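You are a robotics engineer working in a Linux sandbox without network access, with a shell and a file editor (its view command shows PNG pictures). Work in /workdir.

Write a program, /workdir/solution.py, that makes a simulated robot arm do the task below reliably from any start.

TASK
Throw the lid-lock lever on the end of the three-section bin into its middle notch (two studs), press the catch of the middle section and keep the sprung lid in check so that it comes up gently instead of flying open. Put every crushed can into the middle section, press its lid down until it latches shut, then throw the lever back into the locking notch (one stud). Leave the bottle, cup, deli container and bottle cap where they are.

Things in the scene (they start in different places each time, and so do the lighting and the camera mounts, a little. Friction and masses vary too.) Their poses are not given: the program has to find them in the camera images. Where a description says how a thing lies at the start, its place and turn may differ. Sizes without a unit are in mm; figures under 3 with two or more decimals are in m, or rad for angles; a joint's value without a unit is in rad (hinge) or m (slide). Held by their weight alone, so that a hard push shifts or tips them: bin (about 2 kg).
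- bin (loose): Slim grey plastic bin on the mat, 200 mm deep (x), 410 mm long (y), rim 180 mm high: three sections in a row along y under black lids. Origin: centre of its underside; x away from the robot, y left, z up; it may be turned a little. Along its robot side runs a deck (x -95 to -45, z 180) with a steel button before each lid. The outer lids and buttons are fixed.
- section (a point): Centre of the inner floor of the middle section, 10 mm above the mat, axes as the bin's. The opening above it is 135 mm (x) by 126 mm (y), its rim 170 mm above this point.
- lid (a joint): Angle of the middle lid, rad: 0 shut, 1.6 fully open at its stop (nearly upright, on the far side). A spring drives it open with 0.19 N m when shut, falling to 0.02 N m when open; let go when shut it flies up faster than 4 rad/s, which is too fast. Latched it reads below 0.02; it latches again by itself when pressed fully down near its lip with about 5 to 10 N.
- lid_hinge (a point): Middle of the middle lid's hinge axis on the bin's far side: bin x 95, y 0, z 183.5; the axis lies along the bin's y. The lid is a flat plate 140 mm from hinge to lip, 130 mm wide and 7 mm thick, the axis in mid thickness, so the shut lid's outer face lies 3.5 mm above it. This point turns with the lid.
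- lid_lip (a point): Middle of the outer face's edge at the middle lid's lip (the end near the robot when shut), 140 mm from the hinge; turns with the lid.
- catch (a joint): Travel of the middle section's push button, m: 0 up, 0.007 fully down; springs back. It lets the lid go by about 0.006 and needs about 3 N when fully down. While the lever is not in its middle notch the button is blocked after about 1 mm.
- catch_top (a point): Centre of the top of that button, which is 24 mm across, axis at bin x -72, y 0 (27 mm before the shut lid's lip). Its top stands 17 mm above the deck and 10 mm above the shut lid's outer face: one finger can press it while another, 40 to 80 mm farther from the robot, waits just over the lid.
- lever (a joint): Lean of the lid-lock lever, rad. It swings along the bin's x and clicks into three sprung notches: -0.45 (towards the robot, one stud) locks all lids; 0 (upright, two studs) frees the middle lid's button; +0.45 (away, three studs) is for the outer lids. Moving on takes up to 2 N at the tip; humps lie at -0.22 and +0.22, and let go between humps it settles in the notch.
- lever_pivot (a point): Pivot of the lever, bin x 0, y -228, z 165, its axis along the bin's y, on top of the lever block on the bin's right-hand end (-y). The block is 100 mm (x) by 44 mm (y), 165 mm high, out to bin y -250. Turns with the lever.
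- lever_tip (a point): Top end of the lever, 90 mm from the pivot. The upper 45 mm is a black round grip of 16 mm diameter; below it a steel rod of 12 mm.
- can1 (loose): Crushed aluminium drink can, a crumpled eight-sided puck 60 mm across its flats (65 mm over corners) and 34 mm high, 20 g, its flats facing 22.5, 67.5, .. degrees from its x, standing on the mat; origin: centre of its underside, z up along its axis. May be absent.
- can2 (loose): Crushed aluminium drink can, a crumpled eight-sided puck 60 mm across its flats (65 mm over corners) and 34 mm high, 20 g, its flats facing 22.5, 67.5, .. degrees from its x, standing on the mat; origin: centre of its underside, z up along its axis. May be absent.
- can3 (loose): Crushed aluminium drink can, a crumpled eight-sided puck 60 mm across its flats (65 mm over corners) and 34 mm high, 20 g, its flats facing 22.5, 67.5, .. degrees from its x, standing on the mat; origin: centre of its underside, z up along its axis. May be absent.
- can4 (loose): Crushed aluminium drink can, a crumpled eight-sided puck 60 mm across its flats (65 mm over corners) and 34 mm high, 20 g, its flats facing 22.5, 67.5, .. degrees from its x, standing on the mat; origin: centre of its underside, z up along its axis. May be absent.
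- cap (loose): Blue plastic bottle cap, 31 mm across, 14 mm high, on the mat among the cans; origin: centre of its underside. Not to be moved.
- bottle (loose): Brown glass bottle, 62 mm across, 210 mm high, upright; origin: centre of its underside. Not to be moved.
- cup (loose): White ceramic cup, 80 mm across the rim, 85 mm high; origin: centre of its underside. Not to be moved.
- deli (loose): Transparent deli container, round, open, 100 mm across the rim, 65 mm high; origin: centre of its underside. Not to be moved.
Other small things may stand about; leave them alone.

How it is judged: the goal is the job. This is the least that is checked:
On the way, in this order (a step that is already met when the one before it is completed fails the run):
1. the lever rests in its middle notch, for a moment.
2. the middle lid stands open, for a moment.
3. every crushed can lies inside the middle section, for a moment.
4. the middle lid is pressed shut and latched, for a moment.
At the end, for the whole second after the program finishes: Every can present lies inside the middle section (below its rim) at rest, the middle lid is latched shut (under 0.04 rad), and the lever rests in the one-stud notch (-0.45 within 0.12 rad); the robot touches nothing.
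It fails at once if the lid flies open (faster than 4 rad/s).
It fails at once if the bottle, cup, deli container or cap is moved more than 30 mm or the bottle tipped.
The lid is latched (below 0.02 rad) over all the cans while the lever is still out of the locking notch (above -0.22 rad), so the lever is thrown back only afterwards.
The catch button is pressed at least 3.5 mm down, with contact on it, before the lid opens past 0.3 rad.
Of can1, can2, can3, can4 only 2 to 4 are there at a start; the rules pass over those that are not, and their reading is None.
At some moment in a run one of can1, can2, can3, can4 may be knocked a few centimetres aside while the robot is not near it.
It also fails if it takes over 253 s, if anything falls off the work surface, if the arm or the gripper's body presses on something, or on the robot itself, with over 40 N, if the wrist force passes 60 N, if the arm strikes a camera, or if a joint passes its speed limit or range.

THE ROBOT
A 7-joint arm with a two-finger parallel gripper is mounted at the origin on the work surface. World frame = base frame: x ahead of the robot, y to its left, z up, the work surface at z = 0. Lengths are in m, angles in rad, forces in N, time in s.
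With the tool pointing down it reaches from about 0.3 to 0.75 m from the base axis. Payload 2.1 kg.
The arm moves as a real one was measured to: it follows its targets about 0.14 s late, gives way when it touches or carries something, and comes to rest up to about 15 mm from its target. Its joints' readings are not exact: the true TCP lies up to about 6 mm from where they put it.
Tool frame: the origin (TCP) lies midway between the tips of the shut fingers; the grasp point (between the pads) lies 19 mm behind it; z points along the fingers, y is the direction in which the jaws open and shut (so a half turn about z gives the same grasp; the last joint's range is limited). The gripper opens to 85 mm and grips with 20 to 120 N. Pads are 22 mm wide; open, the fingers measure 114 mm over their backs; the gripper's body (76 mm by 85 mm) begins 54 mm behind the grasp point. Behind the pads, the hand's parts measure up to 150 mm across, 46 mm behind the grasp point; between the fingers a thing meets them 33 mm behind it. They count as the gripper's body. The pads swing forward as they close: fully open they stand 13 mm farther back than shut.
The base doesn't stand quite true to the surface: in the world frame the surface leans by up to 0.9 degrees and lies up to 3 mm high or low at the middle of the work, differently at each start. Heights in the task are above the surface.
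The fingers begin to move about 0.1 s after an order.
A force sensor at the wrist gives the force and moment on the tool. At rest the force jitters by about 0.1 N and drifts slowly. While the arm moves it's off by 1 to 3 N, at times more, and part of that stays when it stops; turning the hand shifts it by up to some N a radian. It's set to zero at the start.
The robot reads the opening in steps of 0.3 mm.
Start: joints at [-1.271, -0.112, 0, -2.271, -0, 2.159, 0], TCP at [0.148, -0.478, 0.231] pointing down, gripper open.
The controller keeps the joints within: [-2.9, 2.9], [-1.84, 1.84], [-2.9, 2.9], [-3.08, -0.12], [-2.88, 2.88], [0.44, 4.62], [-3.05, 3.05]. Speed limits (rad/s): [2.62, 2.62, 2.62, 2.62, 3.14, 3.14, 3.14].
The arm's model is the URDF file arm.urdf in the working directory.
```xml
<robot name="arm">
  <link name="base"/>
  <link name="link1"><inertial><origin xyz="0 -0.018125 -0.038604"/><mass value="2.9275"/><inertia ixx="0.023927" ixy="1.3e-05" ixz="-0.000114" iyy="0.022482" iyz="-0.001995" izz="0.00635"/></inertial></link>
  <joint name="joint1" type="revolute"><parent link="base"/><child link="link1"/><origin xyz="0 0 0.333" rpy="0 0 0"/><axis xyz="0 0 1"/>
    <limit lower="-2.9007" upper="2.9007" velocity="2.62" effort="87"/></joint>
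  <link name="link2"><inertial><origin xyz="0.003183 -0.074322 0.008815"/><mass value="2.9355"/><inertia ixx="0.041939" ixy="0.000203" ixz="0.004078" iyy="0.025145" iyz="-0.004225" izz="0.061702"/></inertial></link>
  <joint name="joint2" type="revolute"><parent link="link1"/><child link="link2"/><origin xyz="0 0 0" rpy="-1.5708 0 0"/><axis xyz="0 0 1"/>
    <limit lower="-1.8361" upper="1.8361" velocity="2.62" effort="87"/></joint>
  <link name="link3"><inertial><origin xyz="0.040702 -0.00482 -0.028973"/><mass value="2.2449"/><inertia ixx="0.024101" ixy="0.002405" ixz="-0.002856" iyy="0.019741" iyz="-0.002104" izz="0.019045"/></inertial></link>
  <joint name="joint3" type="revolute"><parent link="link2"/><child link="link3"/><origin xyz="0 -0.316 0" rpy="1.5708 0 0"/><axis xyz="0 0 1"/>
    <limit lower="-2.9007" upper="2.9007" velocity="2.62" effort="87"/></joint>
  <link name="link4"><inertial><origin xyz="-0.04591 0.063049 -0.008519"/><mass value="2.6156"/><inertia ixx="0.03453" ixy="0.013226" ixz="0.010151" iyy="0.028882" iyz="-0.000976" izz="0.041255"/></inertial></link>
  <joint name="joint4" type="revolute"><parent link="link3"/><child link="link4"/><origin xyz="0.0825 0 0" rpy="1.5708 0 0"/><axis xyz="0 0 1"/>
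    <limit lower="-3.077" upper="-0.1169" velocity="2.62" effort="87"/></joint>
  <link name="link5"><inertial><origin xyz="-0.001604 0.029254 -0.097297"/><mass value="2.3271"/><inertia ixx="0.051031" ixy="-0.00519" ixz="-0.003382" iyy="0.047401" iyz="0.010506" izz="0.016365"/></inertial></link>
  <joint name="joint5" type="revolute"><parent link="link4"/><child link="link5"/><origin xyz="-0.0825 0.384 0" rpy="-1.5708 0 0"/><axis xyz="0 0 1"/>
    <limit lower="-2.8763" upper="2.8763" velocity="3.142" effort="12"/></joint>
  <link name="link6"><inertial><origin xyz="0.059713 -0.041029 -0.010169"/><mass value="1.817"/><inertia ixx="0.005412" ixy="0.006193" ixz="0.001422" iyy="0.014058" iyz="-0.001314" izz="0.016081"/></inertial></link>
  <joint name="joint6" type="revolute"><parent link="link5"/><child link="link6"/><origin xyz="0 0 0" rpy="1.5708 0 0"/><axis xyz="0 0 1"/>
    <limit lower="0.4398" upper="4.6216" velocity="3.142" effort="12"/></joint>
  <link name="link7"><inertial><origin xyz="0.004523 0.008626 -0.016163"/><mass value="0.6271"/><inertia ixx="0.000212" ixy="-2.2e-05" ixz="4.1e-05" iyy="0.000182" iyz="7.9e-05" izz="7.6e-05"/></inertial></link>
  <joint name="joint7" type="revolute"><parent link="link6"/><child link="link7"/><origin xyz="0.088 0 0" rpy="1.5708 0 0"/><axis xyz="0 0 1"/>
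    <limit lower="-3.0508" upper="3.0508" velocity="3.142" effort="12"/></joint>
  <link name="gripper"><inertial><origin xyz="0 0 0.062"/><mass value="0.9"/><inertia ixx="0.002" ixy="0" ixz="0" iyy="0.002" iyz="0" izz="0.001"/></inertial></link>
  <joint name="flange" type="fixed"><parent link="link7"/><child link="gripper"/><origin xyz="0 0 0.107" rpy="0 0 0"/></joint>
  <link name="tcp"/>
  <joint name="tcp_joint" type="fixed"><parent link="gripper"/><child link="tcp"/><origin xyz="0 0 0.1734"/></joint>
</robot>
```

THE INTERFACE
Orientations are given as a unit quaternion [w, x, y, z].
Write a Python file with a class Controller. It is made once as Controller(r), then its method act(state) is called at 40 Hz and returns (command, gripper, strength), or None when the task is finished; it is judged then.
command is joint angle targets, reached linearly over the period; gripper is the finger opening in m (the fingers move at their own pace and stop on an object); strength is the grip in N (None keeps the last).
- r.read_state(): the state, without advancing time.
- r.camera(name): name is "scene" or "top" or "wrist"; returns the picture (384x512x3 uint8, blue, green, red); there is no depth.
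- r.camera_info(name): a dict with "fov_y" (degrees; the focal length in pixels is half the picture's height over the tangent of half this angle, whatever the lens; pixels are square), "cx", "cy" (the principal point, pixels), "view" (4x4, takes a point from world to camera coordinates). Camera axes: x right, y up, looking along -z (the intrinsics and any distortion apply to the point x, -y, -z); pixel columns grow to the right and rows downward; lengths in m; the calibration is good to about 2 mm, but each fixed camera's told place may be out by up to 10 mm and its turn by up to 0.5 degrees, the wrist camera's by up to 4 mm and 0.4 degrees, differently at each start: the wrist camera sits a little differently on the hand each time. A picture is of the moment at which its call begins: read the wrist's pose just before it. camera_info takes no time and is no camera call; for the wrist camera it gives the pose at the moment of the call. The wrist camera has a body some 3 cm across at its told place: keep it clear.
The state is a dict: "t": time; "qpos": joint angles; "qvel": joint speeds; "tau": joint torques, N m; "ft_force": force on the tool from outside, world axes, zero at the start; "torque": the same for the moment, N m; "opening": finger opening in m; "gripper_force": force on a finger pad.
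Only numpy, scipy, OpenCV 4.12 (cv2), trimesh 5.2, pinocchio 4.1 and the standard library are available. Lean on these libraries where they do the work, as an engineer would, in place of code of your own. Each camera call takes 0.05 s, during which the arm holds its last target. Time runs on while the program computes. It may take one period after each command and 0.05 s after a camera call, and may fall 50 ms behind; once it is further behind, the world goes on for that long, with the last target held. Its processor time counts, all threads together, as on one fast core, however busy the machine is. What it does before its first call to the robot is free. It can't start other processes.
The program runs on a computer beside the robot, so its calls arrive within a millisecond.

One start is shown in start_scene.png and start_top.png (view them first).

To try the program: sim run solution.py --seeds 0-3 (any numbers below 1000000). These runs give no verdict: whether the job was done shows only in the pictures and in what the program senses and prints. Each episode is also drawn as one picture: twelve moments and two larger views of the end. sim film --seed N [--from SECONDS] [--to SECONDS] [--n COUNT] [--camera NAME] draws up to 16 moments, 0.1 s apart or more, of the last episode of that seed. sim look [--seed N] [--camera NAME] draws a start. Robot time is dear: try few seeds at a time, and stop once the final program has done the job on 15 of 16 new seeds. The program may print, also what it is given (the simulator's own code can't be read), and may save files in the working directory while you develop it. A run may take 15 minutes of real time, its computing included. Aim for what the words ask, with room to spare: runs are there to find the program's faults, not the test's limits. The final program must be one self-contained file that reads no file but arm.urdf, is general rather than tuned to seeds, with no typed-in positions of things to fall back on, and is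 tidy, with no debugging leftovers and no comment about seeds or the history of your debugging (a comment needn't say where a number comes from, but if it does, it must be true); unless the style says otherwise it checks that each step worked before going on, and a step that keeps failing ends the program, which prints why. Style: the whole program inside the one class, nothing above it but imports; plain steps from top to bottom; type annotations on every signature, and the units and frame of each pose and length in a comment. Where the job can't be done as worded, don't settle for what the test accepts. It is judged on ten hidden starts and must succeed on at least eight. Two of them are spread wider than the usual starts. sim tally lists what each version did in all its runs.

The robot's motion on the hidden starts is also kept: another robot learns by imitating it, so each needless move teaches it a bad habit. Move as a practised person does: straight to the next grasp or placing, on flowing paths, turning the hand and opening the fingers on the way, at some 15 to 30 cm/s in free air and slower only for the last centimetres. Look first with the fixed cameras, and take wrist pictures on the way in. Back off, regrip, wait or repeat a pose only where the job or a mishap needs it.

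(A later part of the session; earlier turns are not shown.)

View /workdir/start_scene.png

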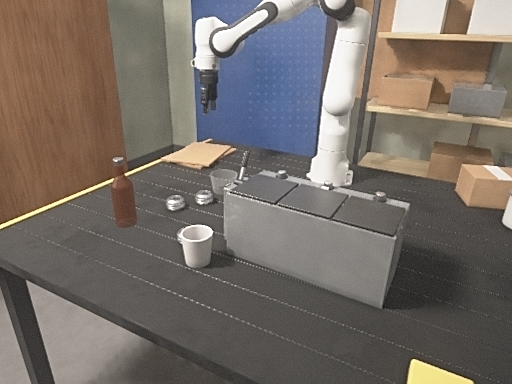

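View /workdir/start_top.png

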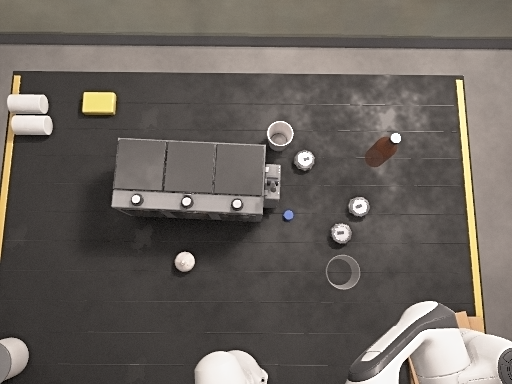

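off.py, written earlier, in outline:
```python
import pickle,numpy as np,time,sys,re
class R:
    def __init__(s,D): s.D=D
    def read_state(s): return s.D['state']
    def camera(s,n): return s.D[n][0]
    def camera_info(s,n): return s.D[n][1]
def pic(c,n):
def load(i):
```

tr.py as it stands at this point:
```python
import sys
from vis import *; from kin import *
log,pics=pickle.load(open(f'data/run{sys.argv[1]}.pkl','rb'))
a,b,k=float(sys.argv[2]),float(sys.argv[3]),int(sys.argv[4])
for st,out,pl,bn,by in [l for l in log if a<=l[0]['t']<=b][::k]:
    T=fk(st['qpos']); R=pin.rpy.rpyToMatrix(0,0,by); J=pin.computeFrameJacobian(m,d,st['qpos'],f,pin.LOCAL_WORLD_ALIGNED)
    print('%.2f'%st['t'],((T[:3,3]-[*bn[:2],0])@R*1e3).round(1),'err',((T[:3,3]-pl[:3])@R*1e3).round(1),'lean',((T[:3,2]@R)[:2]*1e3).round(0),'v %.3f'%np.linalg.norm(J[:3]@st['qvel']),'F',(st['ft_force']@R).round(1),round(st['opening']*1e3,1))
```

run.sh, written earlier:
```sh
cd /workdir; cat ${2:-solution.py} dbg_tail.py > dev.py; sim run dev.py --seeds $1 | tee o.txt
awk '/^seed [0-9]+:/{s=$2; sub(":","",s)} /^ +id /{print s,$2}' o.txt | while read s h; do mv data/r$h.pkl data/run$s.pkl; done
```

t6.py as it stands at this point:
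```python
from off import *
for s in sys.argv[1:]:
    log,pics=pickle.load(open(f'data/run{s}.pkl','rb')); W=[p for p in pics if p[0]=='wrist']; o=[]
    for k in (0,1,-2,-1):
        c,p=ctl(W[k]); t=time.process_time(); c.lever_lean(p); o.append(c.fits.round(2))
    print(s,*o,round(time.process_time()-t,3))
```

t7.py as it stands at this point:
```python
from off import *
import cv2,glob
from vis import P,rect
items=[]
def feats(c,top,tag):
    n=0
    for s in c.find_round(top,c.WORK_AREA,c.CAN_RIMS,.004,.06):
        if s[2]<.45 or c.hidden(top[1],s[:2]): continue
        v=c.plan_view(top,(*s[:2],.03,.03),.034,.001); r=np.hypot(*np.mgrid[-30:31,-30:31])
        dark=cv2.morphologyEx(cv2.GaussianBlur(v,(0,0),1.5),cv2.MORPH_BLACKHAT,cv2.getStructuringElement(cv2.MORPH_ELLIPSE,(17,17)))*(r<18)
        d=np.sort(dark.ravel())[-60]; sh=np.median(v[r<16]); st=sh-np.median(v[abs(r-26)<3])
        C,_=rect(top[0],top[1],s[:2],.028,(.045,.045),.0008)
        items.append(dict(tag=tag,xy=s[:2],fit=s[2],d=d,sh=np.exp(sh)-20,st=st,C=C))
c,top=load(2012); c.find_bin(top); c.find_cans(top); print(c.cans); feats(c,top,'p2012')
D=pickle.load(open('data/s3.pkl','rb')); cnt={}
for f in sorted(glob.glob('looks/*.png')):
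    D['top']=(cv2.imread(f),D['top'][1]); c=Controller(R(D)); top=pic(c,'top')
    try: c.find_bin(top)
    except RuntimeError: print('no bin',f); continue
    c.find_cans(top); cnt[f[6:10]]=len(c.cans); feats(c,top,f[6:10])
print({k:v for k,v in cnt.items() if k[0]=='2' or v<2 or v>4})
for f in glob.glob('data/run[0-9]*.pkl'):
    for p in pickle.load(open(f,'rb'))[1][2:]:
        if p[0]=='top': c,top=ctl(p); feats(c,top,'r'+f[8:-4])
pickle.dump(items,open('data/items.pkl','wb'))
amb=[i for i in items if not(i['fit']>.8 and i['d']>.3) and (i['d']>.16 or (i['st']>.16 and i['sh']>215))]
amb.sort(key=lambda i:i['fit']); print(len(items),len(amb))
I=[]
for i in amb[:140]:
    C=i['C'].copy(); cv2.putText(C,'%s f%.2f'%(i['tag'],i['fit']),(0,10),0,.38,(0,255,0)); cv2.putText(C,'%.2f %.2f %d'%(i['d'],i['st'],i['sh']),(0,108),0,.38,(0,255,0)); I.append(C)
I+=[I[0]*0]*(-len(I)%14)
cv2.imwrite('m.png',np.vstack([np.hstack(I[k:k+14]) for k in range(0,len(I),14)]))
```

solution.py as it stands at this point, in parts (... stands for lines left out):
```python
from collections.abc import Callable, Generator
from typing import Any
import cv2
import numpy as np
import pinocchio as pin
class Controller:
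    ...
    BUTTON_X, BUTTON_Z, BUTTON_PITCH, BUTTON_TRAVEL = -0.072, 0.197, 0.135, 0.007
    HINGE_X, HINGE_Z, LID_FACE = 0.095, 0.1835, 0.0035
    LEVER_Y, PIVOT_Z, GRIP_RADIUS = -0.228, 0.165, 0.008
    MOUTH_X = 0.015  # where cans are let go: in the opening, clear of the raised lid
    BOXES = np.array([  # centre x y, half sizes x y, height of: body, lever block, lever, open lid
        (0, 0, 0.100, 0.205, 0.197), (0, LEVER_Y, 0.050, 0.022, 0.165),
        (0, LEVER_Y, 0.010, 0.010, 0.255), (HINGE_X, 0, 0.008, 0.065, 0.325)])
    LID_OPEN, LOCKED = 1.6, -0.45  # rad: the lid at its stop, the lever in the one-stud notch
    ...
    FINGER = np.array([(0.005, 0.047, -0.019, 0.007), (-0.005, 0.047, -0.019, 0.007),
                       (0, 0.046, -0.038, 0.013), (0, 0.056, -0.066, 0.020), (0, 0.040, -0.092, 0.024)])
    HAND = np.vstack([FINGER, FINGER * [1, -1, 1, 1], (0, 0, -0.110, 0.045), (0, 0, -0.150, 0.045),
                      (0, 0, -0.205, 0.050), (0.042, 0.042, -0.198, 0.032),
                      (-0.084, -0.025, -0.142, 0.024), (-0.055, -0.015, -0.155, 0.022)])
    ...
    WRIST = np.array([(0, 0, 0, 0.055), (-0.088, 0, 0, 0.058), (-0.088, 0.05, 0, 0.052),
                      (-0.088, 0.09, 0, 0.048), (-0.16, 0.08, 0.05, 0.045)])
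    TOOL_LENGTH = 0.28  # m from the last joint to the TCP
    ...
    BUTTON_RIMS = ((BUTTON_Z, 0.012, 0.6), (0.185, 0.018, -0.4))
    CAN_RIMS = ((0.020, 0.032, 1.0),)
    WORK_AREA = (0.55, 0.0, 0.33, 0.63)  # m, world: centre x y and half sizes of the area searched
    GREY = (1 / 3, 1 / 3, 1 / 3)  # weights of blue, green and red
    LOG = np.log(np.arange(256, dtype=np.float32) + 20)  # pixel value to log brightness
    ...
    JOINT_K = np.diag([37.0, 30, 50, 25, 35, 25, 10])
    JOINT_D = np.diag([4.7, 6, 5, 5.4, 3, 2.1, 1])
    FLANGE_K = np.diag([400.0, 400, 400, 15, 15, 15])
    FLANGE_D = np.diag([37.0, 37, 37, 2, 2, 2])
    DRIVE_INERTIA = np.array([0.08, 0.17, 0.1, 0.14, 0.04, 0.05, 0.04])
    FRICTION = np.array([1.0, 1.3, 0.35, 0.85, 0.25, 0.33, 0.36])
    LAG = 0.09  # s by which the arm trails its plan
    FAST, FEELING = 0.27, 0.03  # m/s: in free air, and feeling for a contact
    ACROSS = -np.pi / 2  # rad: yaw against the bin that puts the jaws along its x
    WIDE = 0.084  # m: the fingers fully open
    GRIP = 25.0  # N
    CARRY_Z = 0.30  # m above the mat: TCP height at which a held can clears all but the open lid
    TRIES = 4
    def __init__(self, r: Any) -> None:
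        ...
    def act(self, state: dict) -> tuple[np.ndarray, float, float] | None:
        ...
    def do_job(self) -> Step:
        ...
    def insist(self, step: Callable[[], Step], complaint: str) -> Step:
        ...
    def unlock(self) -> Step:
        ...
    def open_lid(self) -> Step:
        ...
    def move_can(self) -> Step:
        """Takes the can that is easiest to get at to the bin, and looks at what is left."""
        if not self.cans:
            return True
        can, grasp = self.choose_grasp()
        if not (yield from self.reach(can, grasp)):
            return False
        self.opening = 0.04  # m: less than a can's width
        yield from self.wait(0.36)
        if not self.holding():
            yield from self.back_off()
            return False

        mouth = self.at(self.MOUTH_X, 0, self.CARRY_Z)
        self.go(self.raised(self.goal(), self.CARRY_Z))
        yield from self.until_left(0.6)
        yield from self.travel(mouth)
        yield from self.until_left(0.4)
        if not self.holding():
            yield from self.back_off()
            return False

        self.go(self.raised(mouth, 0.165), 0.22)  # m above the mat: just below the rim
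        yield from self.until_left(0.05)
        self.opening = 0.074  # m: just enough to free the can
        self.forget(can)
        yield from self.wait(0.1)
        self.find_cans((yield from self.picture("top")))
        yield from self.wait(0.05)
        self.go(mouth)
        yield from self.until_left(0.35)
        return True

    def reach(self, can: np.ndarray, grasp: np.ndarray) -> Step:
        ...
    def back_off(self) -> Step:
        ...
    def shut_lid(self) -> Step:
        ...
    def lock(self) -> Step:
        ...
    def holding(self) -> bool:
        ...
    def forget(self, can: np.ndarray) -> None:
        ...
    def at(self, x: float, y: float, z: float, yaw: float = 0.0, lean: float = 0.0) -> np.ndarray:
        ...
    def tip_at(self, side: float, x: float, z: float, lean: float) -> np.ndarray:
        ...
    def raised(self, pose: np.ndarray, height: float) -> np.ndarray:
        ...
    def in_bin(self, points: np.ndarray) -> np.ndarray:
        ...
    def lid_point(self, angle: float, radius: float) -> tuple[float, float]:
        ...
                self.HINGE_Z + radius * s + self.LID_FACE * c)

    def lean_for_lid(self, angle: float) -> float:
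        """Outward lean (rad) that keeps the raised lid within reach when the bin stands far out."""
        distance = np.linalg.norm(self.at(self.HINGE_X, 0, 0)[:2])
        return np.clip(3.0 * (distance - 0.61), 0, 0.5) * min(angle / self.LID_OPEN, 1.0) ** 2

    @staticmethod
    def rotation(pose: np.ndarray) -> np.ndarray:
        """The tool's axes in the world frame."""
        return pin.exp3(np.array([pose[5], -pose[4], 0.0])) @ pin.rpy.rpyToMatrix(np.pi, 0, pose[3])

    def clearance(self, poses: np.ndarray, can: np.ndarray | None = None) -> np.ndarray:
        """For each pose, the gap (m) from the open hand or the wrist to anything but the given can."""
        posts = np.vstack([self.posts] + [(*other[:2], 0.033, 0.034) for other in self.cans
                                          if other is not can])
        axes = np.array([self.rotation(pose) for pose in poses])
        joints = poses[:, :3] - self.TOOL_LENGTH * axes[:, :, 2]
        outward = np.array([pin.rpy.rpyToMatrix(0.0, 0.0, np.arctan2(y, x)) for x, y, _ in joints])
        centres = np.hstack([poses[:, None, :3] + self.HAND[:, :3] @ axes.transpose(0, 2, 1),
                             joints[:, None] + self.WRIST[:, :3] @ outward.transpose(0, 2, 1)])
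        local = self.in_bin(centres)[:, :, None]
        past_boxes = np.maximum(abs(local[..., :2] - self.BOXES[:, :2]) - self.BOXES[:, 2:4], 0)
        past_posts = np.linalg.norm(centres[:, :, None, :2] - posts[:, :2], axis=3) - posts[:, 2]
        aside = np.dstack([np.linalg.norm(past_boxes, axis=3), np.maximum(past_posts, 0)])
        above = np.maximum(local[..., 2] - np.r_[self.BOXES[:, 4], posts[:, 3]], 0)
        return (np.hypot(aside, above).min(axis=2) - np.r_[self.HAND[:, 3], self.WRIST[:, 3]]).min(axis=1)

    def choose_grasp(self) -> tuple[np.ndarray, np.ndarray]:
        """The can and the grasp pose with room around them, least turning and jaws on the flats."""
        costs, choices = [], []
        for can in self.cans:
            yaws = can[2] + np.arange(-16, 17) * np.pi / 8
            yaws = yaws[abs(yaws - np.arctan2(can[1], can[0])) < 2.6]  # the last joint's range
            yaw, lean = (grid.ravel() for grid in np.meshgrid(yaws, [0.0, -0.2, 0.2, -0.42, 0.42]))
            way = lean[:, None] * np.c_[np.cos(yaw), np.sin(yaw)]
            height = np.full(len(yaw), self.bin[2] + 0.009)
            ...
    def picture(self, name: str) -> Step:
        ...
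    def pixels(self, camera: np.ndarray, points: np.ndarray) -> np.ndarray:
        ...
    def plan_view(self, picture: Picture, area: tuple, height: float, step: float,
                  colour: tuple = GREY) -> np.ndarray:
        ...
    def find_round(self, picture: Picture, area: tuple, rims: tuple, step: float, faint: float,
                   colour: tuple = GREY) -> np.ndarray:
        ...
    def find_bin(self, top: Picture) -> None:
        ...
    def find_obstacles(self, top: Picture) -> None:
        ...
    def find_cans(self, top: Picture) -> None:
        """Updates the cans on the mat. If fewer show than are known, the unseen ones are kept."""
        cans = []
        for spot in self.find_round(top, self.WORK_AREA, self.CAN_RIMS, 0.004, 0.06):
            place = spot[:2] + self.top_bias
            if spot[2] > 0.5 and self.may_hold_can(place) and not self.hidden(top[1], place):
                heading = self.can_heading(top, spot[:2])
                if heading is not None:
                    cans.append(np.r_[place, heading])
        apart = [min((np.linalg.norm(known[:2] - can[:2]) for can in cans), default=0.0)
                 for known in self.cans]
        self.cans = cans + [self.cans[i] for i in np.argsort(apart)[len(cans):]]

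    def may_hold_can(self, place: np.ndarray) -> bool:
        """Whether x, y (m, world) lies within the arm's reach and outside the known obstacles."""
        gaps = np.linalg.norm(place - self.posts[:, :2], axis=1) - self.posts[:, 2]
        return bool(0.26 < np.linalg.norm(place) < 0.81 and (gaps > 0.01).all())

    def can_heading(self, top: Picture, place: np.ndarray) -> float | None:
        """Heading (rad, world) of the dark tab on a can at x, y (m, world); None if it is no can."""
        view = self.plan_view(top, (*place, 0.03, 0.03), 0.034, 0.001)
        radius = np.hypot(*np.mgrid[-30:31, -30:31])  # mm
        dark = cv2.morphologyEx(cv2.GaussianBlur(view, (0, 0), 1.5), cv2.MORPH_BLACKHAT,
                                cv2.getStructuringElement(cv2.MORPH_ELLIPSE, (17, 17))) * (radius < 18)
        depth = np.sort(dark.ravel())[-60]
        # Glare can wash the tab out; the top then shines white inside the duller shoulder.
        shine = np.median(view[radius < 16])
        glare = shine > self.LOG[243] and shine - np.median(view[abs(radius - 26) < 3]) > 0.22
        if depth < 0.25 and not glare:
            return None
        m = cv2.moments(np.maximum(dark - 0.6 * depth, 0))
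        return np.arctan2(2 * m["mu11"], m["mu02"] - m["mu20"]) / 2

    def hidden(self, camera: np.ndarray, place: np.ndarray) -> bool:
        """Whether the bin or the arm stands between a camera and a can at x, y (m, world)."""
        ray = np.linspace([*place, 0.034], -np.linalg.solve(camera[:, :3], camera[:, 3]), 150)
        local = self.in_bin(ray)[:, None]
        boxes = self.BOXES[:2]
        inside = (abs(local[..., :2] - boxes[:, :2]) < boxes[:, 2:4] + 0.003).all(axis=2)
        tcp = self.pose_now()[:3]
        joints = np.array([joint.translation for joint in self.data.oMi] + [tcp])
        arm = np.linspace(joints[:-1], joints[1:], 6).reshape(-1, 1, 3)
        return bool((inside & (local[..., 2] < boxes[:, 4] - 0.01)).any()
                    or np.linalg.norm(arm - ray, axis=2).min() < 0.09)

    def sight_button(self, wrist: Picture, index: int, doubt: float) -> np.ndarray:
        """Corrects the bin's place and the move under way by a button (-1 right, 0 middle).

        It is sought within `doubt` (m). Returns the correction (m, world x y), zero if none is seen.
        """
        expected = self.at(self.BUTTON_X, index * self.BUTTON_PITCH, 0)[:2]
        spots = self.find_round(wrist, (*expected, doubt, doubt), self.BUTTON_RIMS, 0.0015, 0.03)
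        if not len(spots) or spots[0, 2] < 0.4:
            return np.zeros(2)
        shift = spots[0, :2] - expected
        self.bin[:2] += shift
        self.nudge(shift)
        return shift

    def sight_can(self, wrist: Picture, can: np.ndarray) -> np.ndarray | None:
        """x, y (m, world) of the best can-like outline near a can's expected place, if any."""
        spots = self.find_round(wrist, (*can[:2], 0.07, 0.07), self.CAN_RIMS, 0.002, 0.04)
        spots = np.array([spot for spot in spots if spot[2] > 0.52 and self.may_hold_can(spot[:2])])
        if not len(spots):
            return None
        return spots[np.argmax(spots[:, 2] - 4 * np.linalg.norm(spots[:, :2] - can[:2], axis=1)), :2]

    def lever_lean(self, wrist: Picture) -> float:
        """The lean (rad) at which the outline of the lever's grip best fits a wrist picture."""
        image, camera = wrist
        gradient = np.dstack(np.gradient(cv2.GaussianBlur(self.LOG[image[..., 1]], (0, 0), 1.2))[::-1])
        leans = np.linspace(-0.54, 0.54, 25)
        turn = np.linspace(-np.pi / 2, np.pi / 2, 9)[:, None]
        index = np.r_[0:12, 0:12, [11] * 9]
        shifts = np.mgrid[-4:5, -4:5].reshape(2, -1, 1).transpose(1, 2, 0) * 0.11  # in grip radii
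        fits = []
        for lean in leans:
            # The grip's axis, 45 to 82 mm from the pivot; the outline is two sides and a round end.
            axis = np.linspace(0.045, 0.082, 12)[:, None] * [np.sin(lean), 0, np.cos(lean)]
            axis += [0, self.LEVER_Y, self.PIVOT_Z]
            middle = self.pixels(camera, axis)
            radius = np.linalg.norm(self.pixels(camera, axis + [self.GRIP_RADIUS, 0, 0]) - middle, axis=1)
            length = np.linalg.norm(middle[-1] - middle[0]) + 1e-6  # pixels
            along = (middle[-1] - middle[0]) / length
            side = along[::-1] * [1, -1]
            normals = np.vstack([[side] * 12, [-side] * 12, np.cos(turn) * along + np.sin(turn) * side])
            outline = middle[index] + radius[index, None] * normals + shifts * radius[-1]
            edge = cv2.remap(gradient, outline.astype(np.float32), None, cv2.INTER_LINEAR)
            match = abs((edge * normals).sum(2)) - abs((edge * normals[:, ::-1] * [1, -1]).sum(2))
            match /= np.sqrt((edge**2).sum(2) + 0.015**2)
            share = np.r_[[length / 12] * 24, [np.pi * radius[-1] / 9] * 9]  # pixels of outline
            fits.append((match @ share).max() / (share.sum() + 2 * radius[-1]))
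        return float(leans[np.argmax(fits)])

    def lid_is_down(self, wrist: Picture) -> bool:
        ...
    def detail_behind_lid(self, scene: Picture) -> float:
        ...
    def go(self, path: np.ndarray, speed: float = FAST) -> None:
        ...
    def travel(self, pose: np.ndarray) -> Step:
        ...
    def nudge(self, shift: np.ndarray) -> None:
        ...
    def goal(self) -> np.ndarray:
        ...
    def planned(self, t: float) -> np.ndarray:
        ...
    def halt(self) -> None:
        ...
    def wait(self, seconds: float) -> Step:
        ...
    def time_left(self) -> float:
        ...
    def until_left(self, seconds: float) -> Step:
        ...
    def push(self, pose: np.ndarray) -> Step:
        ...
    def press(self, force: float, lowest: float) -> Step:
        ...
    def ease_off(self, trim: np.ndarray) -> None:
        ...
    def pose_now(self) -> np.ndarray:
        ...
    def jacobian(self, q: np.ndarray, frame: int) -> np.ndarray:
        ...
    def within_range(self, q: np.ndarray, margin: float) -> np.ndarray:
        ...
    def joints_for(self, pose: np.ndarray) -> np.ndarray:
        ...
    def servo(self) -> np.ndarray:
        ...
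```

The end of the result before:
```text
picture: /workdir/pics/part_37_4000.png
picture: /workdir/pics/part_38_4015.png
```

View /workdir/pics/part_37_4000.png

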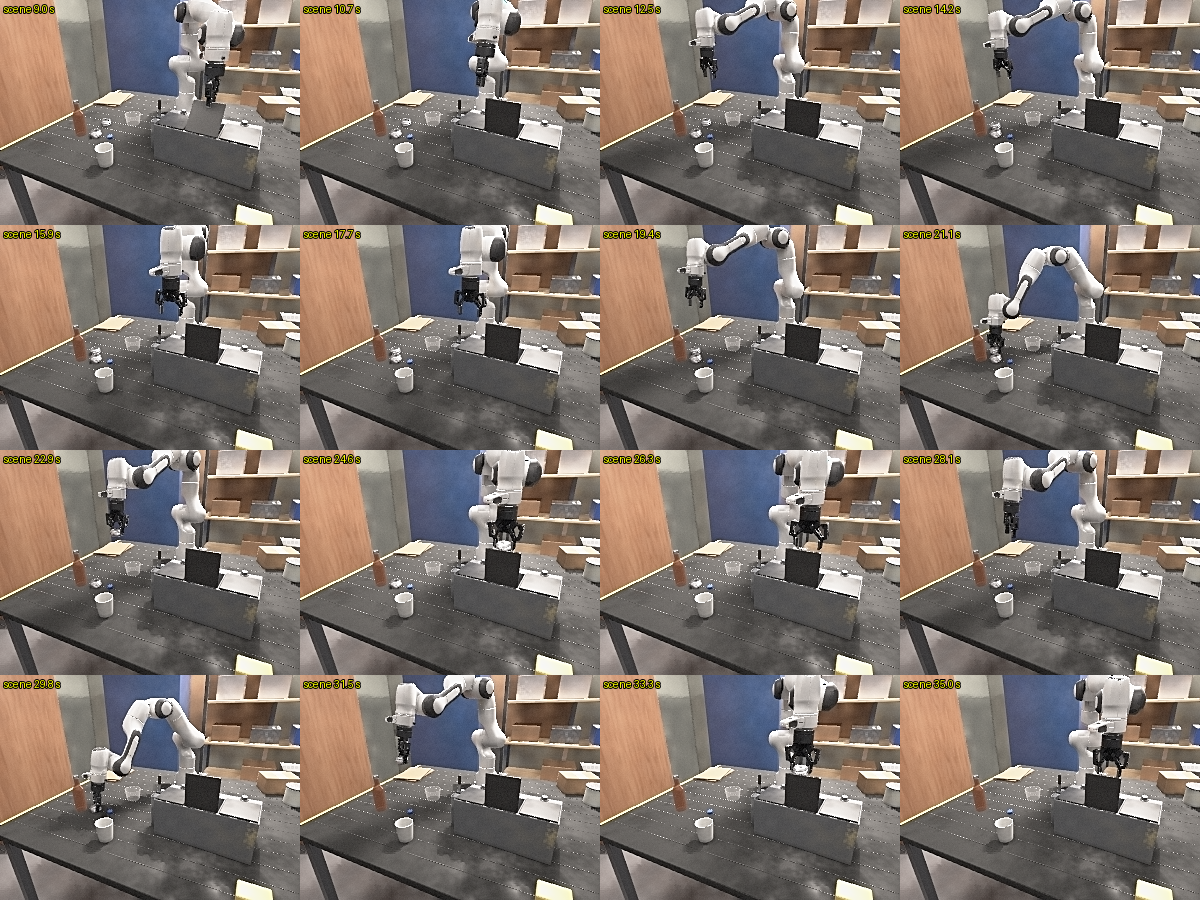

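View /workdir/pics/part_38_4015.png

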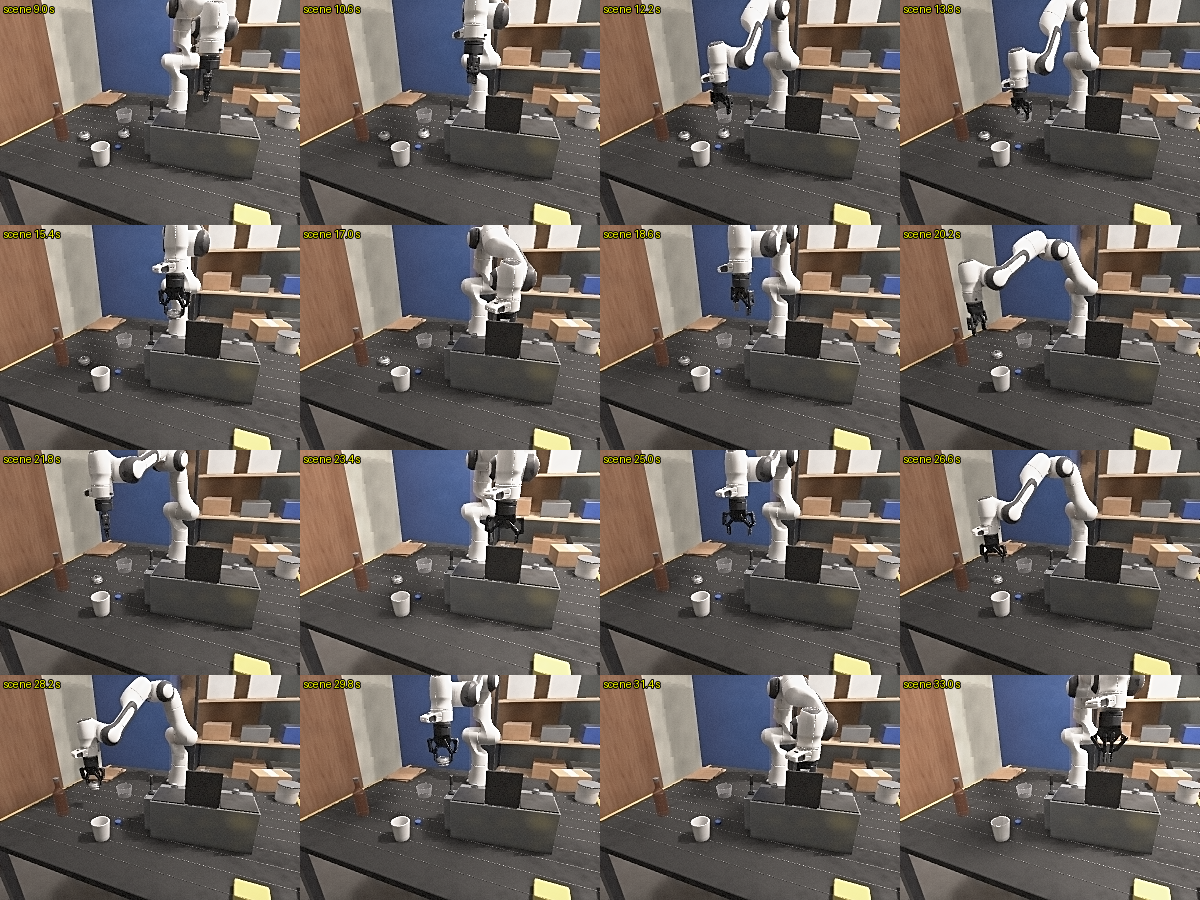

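```bash
cd /workdir; bash run.sh 4000 2>&1 | sed -n 1,24p; bash run.sh 4015 2>&1 | sed -n 1,26p
cat > t10.py <<'E'
from off import *
import cv2
I=[]
for s,(a,b) in ((4000,(11,15)),(4015,(19,22))):
    log,pics=pickle.load(open(f'data/run{s}.pkl','rb'))
    for p in pics:
        if p[0]=='wrist' and a<p[1]['t']<b:
            c,w=ctl(p); pose=c.pose_now(); print(s,p[1]['t'],pose)
            t=time.process_time(); sp=c.find_round(w,(*pose[:2],.15,.15),c.CAN_RIMS,.002,.04); print(time.process_time()-t); print(sp[:6])
            I.append(cv2.resize(p[3],None,fx=1.5,fy=1.5))
cv2.imwrite('m.png',np.hstack(I))
E
python3 t10.py
```

View /workdir/m.png

```text
seed 4000: ran (38.84 s, 0.24 s of it while the program computed)
  peaks (forces smoothed over 0.04 s; joint_speed as a share of its limit): {'wrist_N': 14.8, 'joint_speed': 0.37}
  printed:
    0.07 cans 2 moved 
    0.39 detail 0.048
    3.07   sight [[0.0083 0.0089]] [0.76 0.25]
    5.64   sight [[-0.0028  0.0025]] [0.59]
    7.79 press z 0.1872 F [-3.2 -2.6 14.5]
    9.59 detail 0.014
    9.67 cans 2 moved [0.012, 0.012]
    9.67 grasp [ 0.433 -0.391  0.008 -0.191  0.    -0.   ] room [0.062]
    12.69   sight [[ 0.0101 -0.0077]] [0.92]
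    13.02   sight [[ 0.062  -0.0278]] [0.76]
    14.02 RETRY a can could not be brought to the bin
    14.02 grasp [ 0.507 -0.427  0.008 -0.191  0.196 -0.038] room [0.023]
    14.79   sight [[ 0.0008 -0.0004]] [0.89 0.22]
    15.12   sight [[-0.0005  0.    ]] [0.86]
    20.44 cans 1 moved [0.0]
    21.04 grasp [ 0.577 -0.358  0.008 -0.731  0.149 -0.134] room [0.022]
    23.82   sight [[ 0.0061 -0.0028]] [0.89 0.21]
    24.14   sight [[-0.0006  0.0001]] [0.86 0.23]
    29.22 cans 0 moved 
    33.54 press z 0.1802 F [-1.8 -2.5 11.2]
    34.04   sight [[-0.0015 -0.0023]] [0.78]
seed 4015: ran (41.13 s, 0.28 s of it while the program computed)
  peaks (forces smoothed over 0.04 s; joint_speed as a share of its limit): {'wrist_N': 15.35, 'joint_speed': 0.38}
  printed:
    0.07 cans 2 moved 
    0.43 detail 0.055
    3.16   sight [[0.0037 0.0116]] [0.8  0.26]
    5.71   sight [[-0.0044  0.003 ]] [0.7  0.33]
    7.86 press z 0.1871 F [-3.2 -2.2 14.9]
    9.66 detail 0.013
    9.73 cans 2 moved [0.012, 0.011]
    9.73 grasp [ 0.505 -0.169  0.008 -0.277  0.    -0.   ] room [0.08]
    11.93   sight [[-0.0022 -0.0034]] [0.89 0.34]
    12.26   sight [[-0.0013  0.0002]] [0.86 0.32]
    16.66 cans 1 moved [0.0]
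    17.26 grasp [ 0.607 -0.354  0.008 -1.374  0.    -0.   ] room [0.038]
    20.03   sight [] []
    23.53 cans 1 moved 
    23.53 RETRY a can could not be brought to the bin
    23.53 grasp [ 0.521 -0.333  0.008  0.205  0.     0.   ] room [0.072]
    26.23   sight [[-0.0036 -0.0057]] [0.94 0.29]
    26.56   sight [[-0.0013 -0.0004]] [0.93 0.28]
    31.56 cans 0 moved 
    35.81 press z 0.1815 F [-1.  -2.5  9.8]
    36.31   sight [[-0.0016 -0.0015]] [0.84]
    id -59774
seed 4015 drawn, picture: /workdir/pics/film_116_4015.png
4000 12.6417 [ 0.434 -0.39   0.207 -0.195  0.007  0.009]
0.01857394499999998
[[ 0.442 -0.399  0.917]
 [ 0.292 -0.262  0.245]
 [ 0.334 -0.32   0.226]]
4000 12.9667 [ 0.438 -0.396  0.119 -0.192  0.004  0.004]
0.018260995000000002
[[ 0.505 -0.426  0.76 ]
 [ 0.576 -0.358  0.328]
 [ 0.556 -0.285  0.304]
 [ 0.538 -0.317  0.287]
 [ 0.521 -0.543  0.287]
 [ 0.55  -0.542  0.258]]
4000 14.7417 [ 0.507 -0.426  0.207 -0.195  0.183 -0.047]
0.01793256200000004
[[ 0.505 -0.427  0.883]
 [ 0.58  -0.361  0.866]
 [ 0.599 -0.45   0.484]]
4015 19.9833 [ 0.607 -0.355  0.207 -1.373 -0.002 -0.001]
0.017279157000000045
[[ 0.521 -0.339  0.928]
 [ 0.748 -0.479  0.324]
 [ 0.705 -0.221  0.264]
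 [ 0.551 -0.265  0.237]
 [ 0.519 -0.503  0.207]
 [ 0.737 -0.455  0.2  ]]
```

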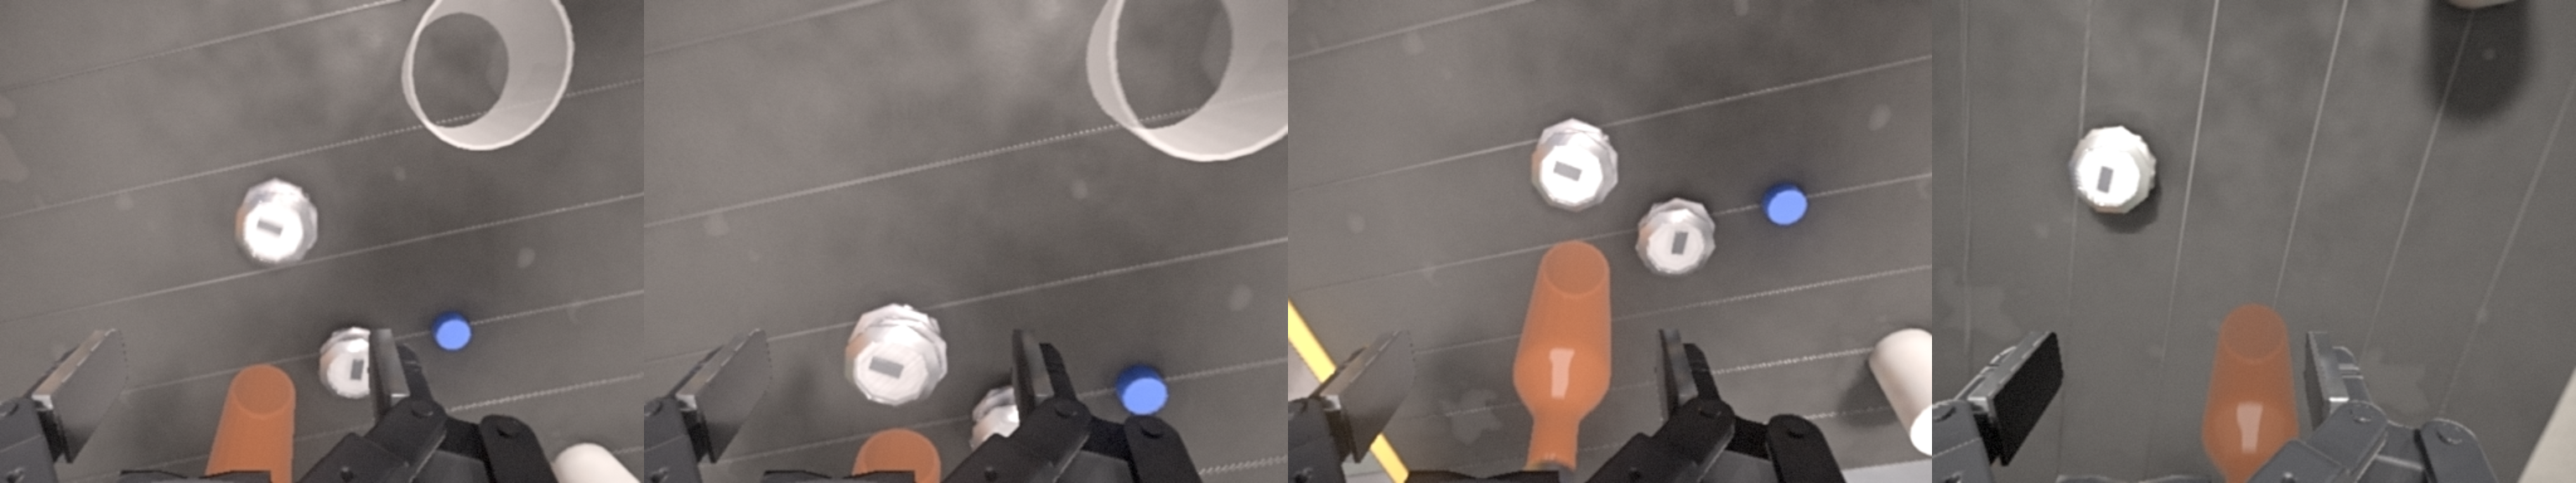

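```bash
cd /workdir; cp solution.py prev.py; python3 - <<'E'
s=open('solution.py').read()
def rep(a,b):
    global s
    assert s.count(a)==1,a
    s=s.replace(a,b)
def between(a,b,new):
    global s
    i=s.index(a); j=s.index(b,i); s=s[:i]+new+s[j:]
rep("if spot[2] > 0.5 and self.may_hold_can(place) and not self.hidden(top[1], place):",
    "if spot[2] > 0.5 and self.may_hold_can(top, place) and not self.behind_arm(top, place):")
between("    def may_hold_can(","    def can_heading(",'''    @staticmethod
    def sight_line(picture: Picture, place: np.ndarray) -> np.ndarray:
        """Points (m, world) from the top of a can at x, y (m, world) up to the picture's camera."""
        camera = picture[1]
        return np.linspace([*place, 0.034], -np.linalg.solve(camera[:, :3], camera[:, 3]), 150)

    def may_hold_can(self, picture: Picture, place: np.ndarray) -> bool:
        """Whether x, y (m, world) is within reach, and not under or behind the bin or an obstacle."""
        line = self.sight_line(picture, place)[:, None]
        local, boxes = self.in_bin(line), self.BOXES[:2]
        over_box = (abs(local[..., :2] - boxes[:, :2]) < boxes[:, 2:4] + 0.003).all(axis=2)
        gaps = np.linalg.norm(line[..., :2] - self.posts[:, :2], axis=2) - self.posts[:, 2]
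        blocked = ((over_box & (local[..., 2] < boxes[:, 4] - 0.01)).any()
                   or ((gaps < 0) & (local[..., 2] < self.posts[:, 3])).any())
        return bool(0.26 < np.linalg.norm(place) < 0.81 and (gaps[0] > 0.01).all() and not blocked)

    def behind_arm(self, top: Picture, place: np.ndarray) -> bool:
        """Whether the arm stands between the camera and a can at x, y (m, world)."""
        tcp = self.pose_now()[:3]
        joints = np.array([joint.translation for joint in self.data.oMi] + [tcp])
        arm = np.linspace(joints[:-1], joints[1:], 6).reshape(-1, 1, 3)
        return bool(np.linalg.norm(arm - self.sight_line(top, place), axis=2).min() < 0.09)

''')
between("    def hidden(","    def sight_button(","")
between("    def sight_can(","    def lever_lean(",'''    def sight_can(self, wrist: Picture, can: np.ndarray) -> np.ndarray | None:
        """x, y (m, world) of a can, sought as far round its known place as a knock may take it."""
        others = np.reshape([other[:2] for other in self.cans if other is not can], (-1, 2))
        spots = [spot for spot in self.find_round(wrist, (*can[:2], 0.13, 0.13), self.CAN_RIMS, 0.002, 0.04)
                 if spot[2] > 0.52 and self.may_hold_can(wrist, spot[:2])
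                 and (np.linalg.norm(others - spot[:2], axis=1) > 0.03).all()]
        if not spots:
            return None
        return max(spots, key=lambda spot: spot[2] - 4 * np.linalg.norm(spot[:2] - can[:2]))[:2]

''')
rep("""        can, grasp = self.choose_grasp()
""","""        can, grasp = self.choose_grasp()
        if self.clearance(grasp[None], can)[0] < -0.01:
            raise RuntimeError("there is no room for the hand at a can")
""")
open('solution.py','w').write(s)
E
awk 'length>108{print FILENAME": "FNR": "length}' solution.py
cat > t11.py <<'E'
from off import *
import cv2,glob,prev,solution
def both(D,bn=None,by=None):
    return prev.Controller(R(D)),solution.Controller(R(D))
def start(c):
    top=pic(c,'top'); c.find_bin(top); c.find_obstacles(top); c.find_cans(top)
diff=[];n=0;rooms=[]
Ds=[(f,pickle.load(open(f,'rb'))) for f in glob.glob('data/s*.pkl')]
D3=pickle.load(open('data/s3.pkl','rb'))
Ds+=[(f,{**D3,'top':(cv2.imread(f),D3['top'][1])}) for f in glob.glob('looks/*.png')]
for f,D in Ds:
    a,b=both(D)
    try: start(a); start(b)
    except RuntimeError: continue
    n+=1
    if len(a.cans)!=len(b.cans): diff.append((f,len(a.cans),len(b.cans),[x[:2].round(3) for x in a.cans]))
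    while b.cans:
        can,g=b.choose_grasp(); rooms.append((round(b.clearance(g[None],can)[0],3),f)); b.forget(can)
print(n,diff,sorted(rooms)[:6])
# replay of logged wrist pictures
for f in sorted(glob.glob('data/run[0-9]*.pkl')):
    pics=pickle.load(open(f,'rb'))[1]
    n,st,info,im,bn,by=pics[0]; a,c=both({'state':st,n:(im,info)}); start(a); start(c); out=[]
    bias=pics[3][4][:2]-c.bin[:2]; c.top_bias=bias; c.posts[:,:2]+=bias
    for k in c.cans: k[:2]+=bias
    for n,st,info,im,bn,by in pics[4:]:
        c.r=R({'state':st,n:(im,info)}); c.state=st; c.bin=bn.copy(); p=c.pose_now()
        if n=='wrist' and st['opening']>.08:
            can=min(c.cans,key=lambda k:np.linalg.norm(k[:2]-p[:2])); w=pic(c,n); t=time.process_time(); s=c.sight_can(w,can); t=time.process_time()-t
            out.append(None if s is None else int(1e3*np.linalg.norm(s-can[:2])))
    print(f,len(a.cans),len(c.cans),out,round(t,3))
E
python3 t11.py
```

```text
185 [] [(np.float64(0.004), 'looks/3036.png'), (np.float64(0.008), 'data/s7.pkl'), (np.float64(0.018), 'looks/3043.png'), (np.float64(0.018), 'looks/3069.png'), (np.float64(0.019), 'data/s4.pkl'), (np.float64(0.02), 'looks/2007.png')]
data/run0.pkl 4 4 [8, 7, 4, 4, 8, 7, 7, 7] 0.016
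data/run1005.pkl 2 2 [10, 10, 10, 10] 0.015
data/run1011.pkl 2 2 [6, 6, 58, 58] 0.016
data/run1014.pkl 3 3 [1, 1, 1, 0, 1, 1] 0.015
data/run16.pkl 2 2 [7, 7, 6, 6] 0.017
data/run2012.pkl 2 2 [4, 5, 3, 3] 0.014
data/run22.pkl 3 3 [2, 3, 3, 3, 2, 2] 0.013
data/run3.pkl 3 3 [2, None, 3, 2, 1, 2, 1, 2, 1, 3, 3] 0.015
data/run32.pkl 3 3 [3, 2, 4, 4, 5, 5] 0.017
data/run36.pkl 3 3 [1, 2, 0, 0, 4, 6] 0.02
data/run39.pkl 2 2 [1, 2, 3, 4] 0.015
data/run4.pkl 4 4 [6, 6, 5, 4, 5, 5, 2, 1] 0.013
data/run4000.pkl 2 2 [13, 81, 82, 81, 6, 6] 0.014
data/run4010.pkl 4 3 [6, 5, 8, 7, 5, 5, None] 0.016
data/run4015.pkl 2 2 [4, 5, 86, 90, 91] 0.016
data/run7.pkl 2 2 [3, 3, 2, 1] 0.013
```

```bash
cd /workdir; bash run.sh 4010,4015 2>&1 | grep -v -e detail -e 'press z'; python3 tr.py 4015 19.6 23.5 4 | cut -c1-150
```

```text
seed 4010: ran (42.43 s, 0.31 s of it while the program computed)
  peaks (forces smoothed over 0.04 s; joint_speed as a share of its limit): {'wrist_N': 15.3, 'joint_speed': 0.44}
  printed:
    0.07 cans 3 moved 
    3.08   sight [[0.0043 0.0134]] [0.81 0.23]
    5.63   sight [[-0.0035  0.0016]] [0.6  0.27]
    9.63 cans 3 moved [0.014, 0.014, 0.014]
    9.63 grasp [ 0.521 -0.191  0.009  0.009  0.     0.   ] room [0.06]
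    16.61 cans 2 moved [0.0, 0.0]
    17.21 grasp [ 0.396 -0.339  0.009 -0.113  0.    -0.   ] room [0.04]
    25.36 cans 1 moved [0.0]
    25.96 grasp [ 0.387 -0.176  0.009  0.367  0.     0.   ] room [0.073]
    32.91 cans 0 moved 
    37.63   sight [[-0.0001  0.0009]] [0.84]
    id -58034
seed 4015: ran (37.26 s, 0.28 s of it while the program computed)
  peaks (forces smoothed over 0.04 s; joint_speed as a share of its limit): {'wrist_N': 15.35, 'joint_speed': 0.47}
  printed:
    0.07 cans 2 moved 
    3.16   sight [[0.0037 0.0116]] [0.8  0.26]
    5.71   sight [[-0.0044  0.003 ]] [0.7  0.33]
    9.73 cans 2 moved [0.012, 0.011]
    9.73 grasp [ 0.505 -0.169  0.008 -0.277  0.    -0.   ] room [0.08]
    16.66 cans 1 moved [0.0]
    17.26 grasp [ 0.607 -0.354  0.008 -1.374  0.    -0.   ] room [0.038]
    20.71 RETRY a can could not be brought to the bin
    20.71 grasp [ 0.522 -0.338  0.008  0.197  0.     0.   ] room [0.068]
    27.66 cans 0 moved 
    32.43   sight [[-0.0016 -0.0015]] [0.84]
    id -59774
seed 4010 drawn, picture: /workdir/pics/film_118_4010.png
seed 4015 drawn, picture: /workdir/pics/film_118_4015.png
2 run
19.61 [   2.2 -558.   293.2] err [-0.1  0.  -0.1] lean [-1. -1.] v 0.287 F [-0.1 -0.2  2.6] 83.9
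19.71 [   1.4 -583.3  278.1] err [-0.3  0.4  0.1] lean [-2. -1.] v 0.305 F [-0.6 -1.7  0.5] 83.9
19.81 [   0.9 -601.8  254.2] err [-0.3  0.2  0.4] lean [-2. -0.] v 0.300 F [ 0.6 -0.5  1.7] 83.9
19.91 [   1.  -610.5  227.2] err [-0.1 -0.5  0.4] lean [-2. -0.] v 0.277 F [-0.3 -2.   0.4] 83.9
20.06 [   1.6 -611.8  185.8] err [ 0.5 -0.9 17. ] lean [-1. -1.] v 0.274 F [-0.  -1.2 -0.9] 83.9
20.16 [   0.3 -610.8  165.6] err [-0.8  0.2 -3.2] lean [-8.  4.] v 0.118 F [ 0.2 -1.  -2. ] 83.9
20.26 [   0.2 -610.7  163.4] err [-0.8  0.2 -8.8] lean [-9.  5.] v 0.074 F [ 0.  -0.4 -3. ] 83.9
20.36 [   2.1 -612.1  178. ] err [ 1.1 -1.2 -6.8] lean [-2. -0.] v 0.218 F [ 0.1 -0.3 -1.7] 83.9
20.46 [   2.7 -612.6  204.7] err [ 1.7 -1.6 -2.7] lean [ 2. -3.] v 0.304 F [ 0.3  0.3 -0.5] 83.9
20.56 [   2.2 -612.2  235.6] err [ 1.2 -1.2  1.5] lean [ 4. -4.] v 0.305 F [ 1.2  1.3 -0.6] 83.9
20.66 [   1.2 -611.4  264.8] err [ 0.2 -0.5  3.9] lean [ 4. -5.] v 0.270 F [-0.6 -0.   0.9] 83.9
20.76 [   0.4 -610.8  287.2] err [-0.6  0.1  4. ] lean [ 3. -4.] v 0.172 F [-0.7 -1.2  1.3] 83.9
20.86 [   0.  -610.5  298.4] err [-0.9  0.5  2.8] lean [ 2. -3.] v 0.060 F [-0.2 -0.4  1.2] 83.9
20.96 [  -1.  -609.8  300.1] err [-0.5  0.7  1.2] lean [-0. -1.] v 0.031 F [ 0.8 -1.   0.3] 83.9
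21.06 [  -4.4 -608.4  298.5] err [ 0.4  0.9 -0.4] lean [-2. -0.] v 0.051 F [0.4 0.5 0.4] 83.9
21.16 [ -10.6 -607.   297.4] err [ 0.9  0.3 -1.5] lean [-2.  0.] v 0.074 F [ 0.4 -0.7 -0.2] 83.9
21.26 [ -18.1 -605.7  297.2] err [ 0.9 -0.6 -1.8] lean [-2.  0.] v 0.079 F [ 1.3 -0.4  1.4] 83.9
21.36 [ -26.1 -604.1  297.7] err [ 0.4 -1.1 -1.2] lean [-1.  0.] v 0.083 F [ 0.1 -0.4  0.9] 83.9
21.46 [ -34.  -601.9  298.6] err [-0.  -1.2 -0.4] lean [-1.  0.] v 0.082 F [0.2 0.8 0.6] 83.9
21.56 [ -41.8 -599.4  299.4] err [-0.3 -0.8  0.5] lean [-0. -0.] v 0.082 F [-0.1 -1.5  0.5] 83.9
21.66 [ -49.4 -596.6  299.8] err [-0.4 -0.3  0.9] lean [ 0. -0.] v 0.081 F [-0.2 -1.8  0.5] 83.9
21.76 [ -56.9 -594.   299.8] err [-0.3  0.2  0.9] lean [ 0. -1.] v 0.079 F [ 0.6 -0.5  0.4] 83.9
21.86 [ -64.3 -591.5  297.4] err [-0.3  0.5  0.4] lean [ 0. -0.] v 0.097 F [-0.1 -1.1  2.2] 83.9
21.96 [ -71.7 -589.4  287.1] err [-0.2  0.5  0.1] lean [-0. -0.] v 0.172 F [-0.9 -1.4  2.1] 83.9
22.06 [ -77.8 -587.8  266.8] err [-0.2  0.3  0.1] lean [-0. -0.] v 0.251 F [-0.  -0.5  2.2] 83.9
22.16 [ -81.4 -586.7  240.7] err [-0.4  0.4  0.4] lean [-0. -0.] v 0.267 F [ 0.6 -2.  -0.5] 83.9
22.26 [ -82.4 -586.   214. ] err [-0.5  0.8  0.7] lean [ 0. -0.] v 0.268 F [ 0.7 -1.9  0.5] 83.9
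22.41 [ -82.7 -585.7  173.8] err [-0.8  1.1  1. ] lean [-0. -0.] v 0.262 F [-0.2 -1.8 -0.9] 83.9
22.51 [ -82.7 -585.7  147.4] err [-0.4  1.1  1.6] lean [ 0. -0.] v 0.267 F [ 1.1 -1.9 -0.6] 83.9
22.61 [ -84.  -585.5  120.4] err [0.4 1.1 1.6] lean [ 1. -0.] v 0.274 F [ 0.6 -1.6  1.5] 83.9
22.76 [ -85.9 -585.5   79.2] err [0.2 1.  0.9] lean [0. 0.] v 0.263 F [ 0.9 -1.  -0. ] 83.9
22.86 [ -85.7 -585.6   54.8] err [0.6 0.8 0.9] lean [0. 0.] v 0.218 F [ 0.2 -0.7 -0.2] 83.9
22.96 [ -85.9 -585.5   34.5] err [1.1 0.9 0.7] lean [ 1. -0.] v 0.181 F [-0.2 -0.4 -1.9] 83.9
23.06 [ -86.4 -585.1   20.4] err [ 0.9  1.3 -0. ] lean [0. 0.] v 0.103 F [ 0.5 -0.8 -0.9] 83.9
23.16 [ -86.6 -584.9   11.7] err [ 0.7  1.5 -0.5] lean [0. 0.] v 0.074 F [ 0.6 -0.2 -0.3] 83.9
23.26 [ -86.8 -584.9    7.5] err [ 0.6  1.5 -0.5] lean [0. 0.] v 0.009 F [ 0.5 -0.6 -0.6] 81.7
23.36 [ -86.9 -585.     7.4] err [ 0.4  1.4 -0.5] lean [-0.  0.] v 0.002 F [ 0.2 -1.  -0.4] 68.2
23.46 [ -86.6 -585.7    8.5] err [0.7 0.7 0.6] lean [ 1. -1.] v 0.015 F [ 0.4 -0.8  0.8] 60.2
```

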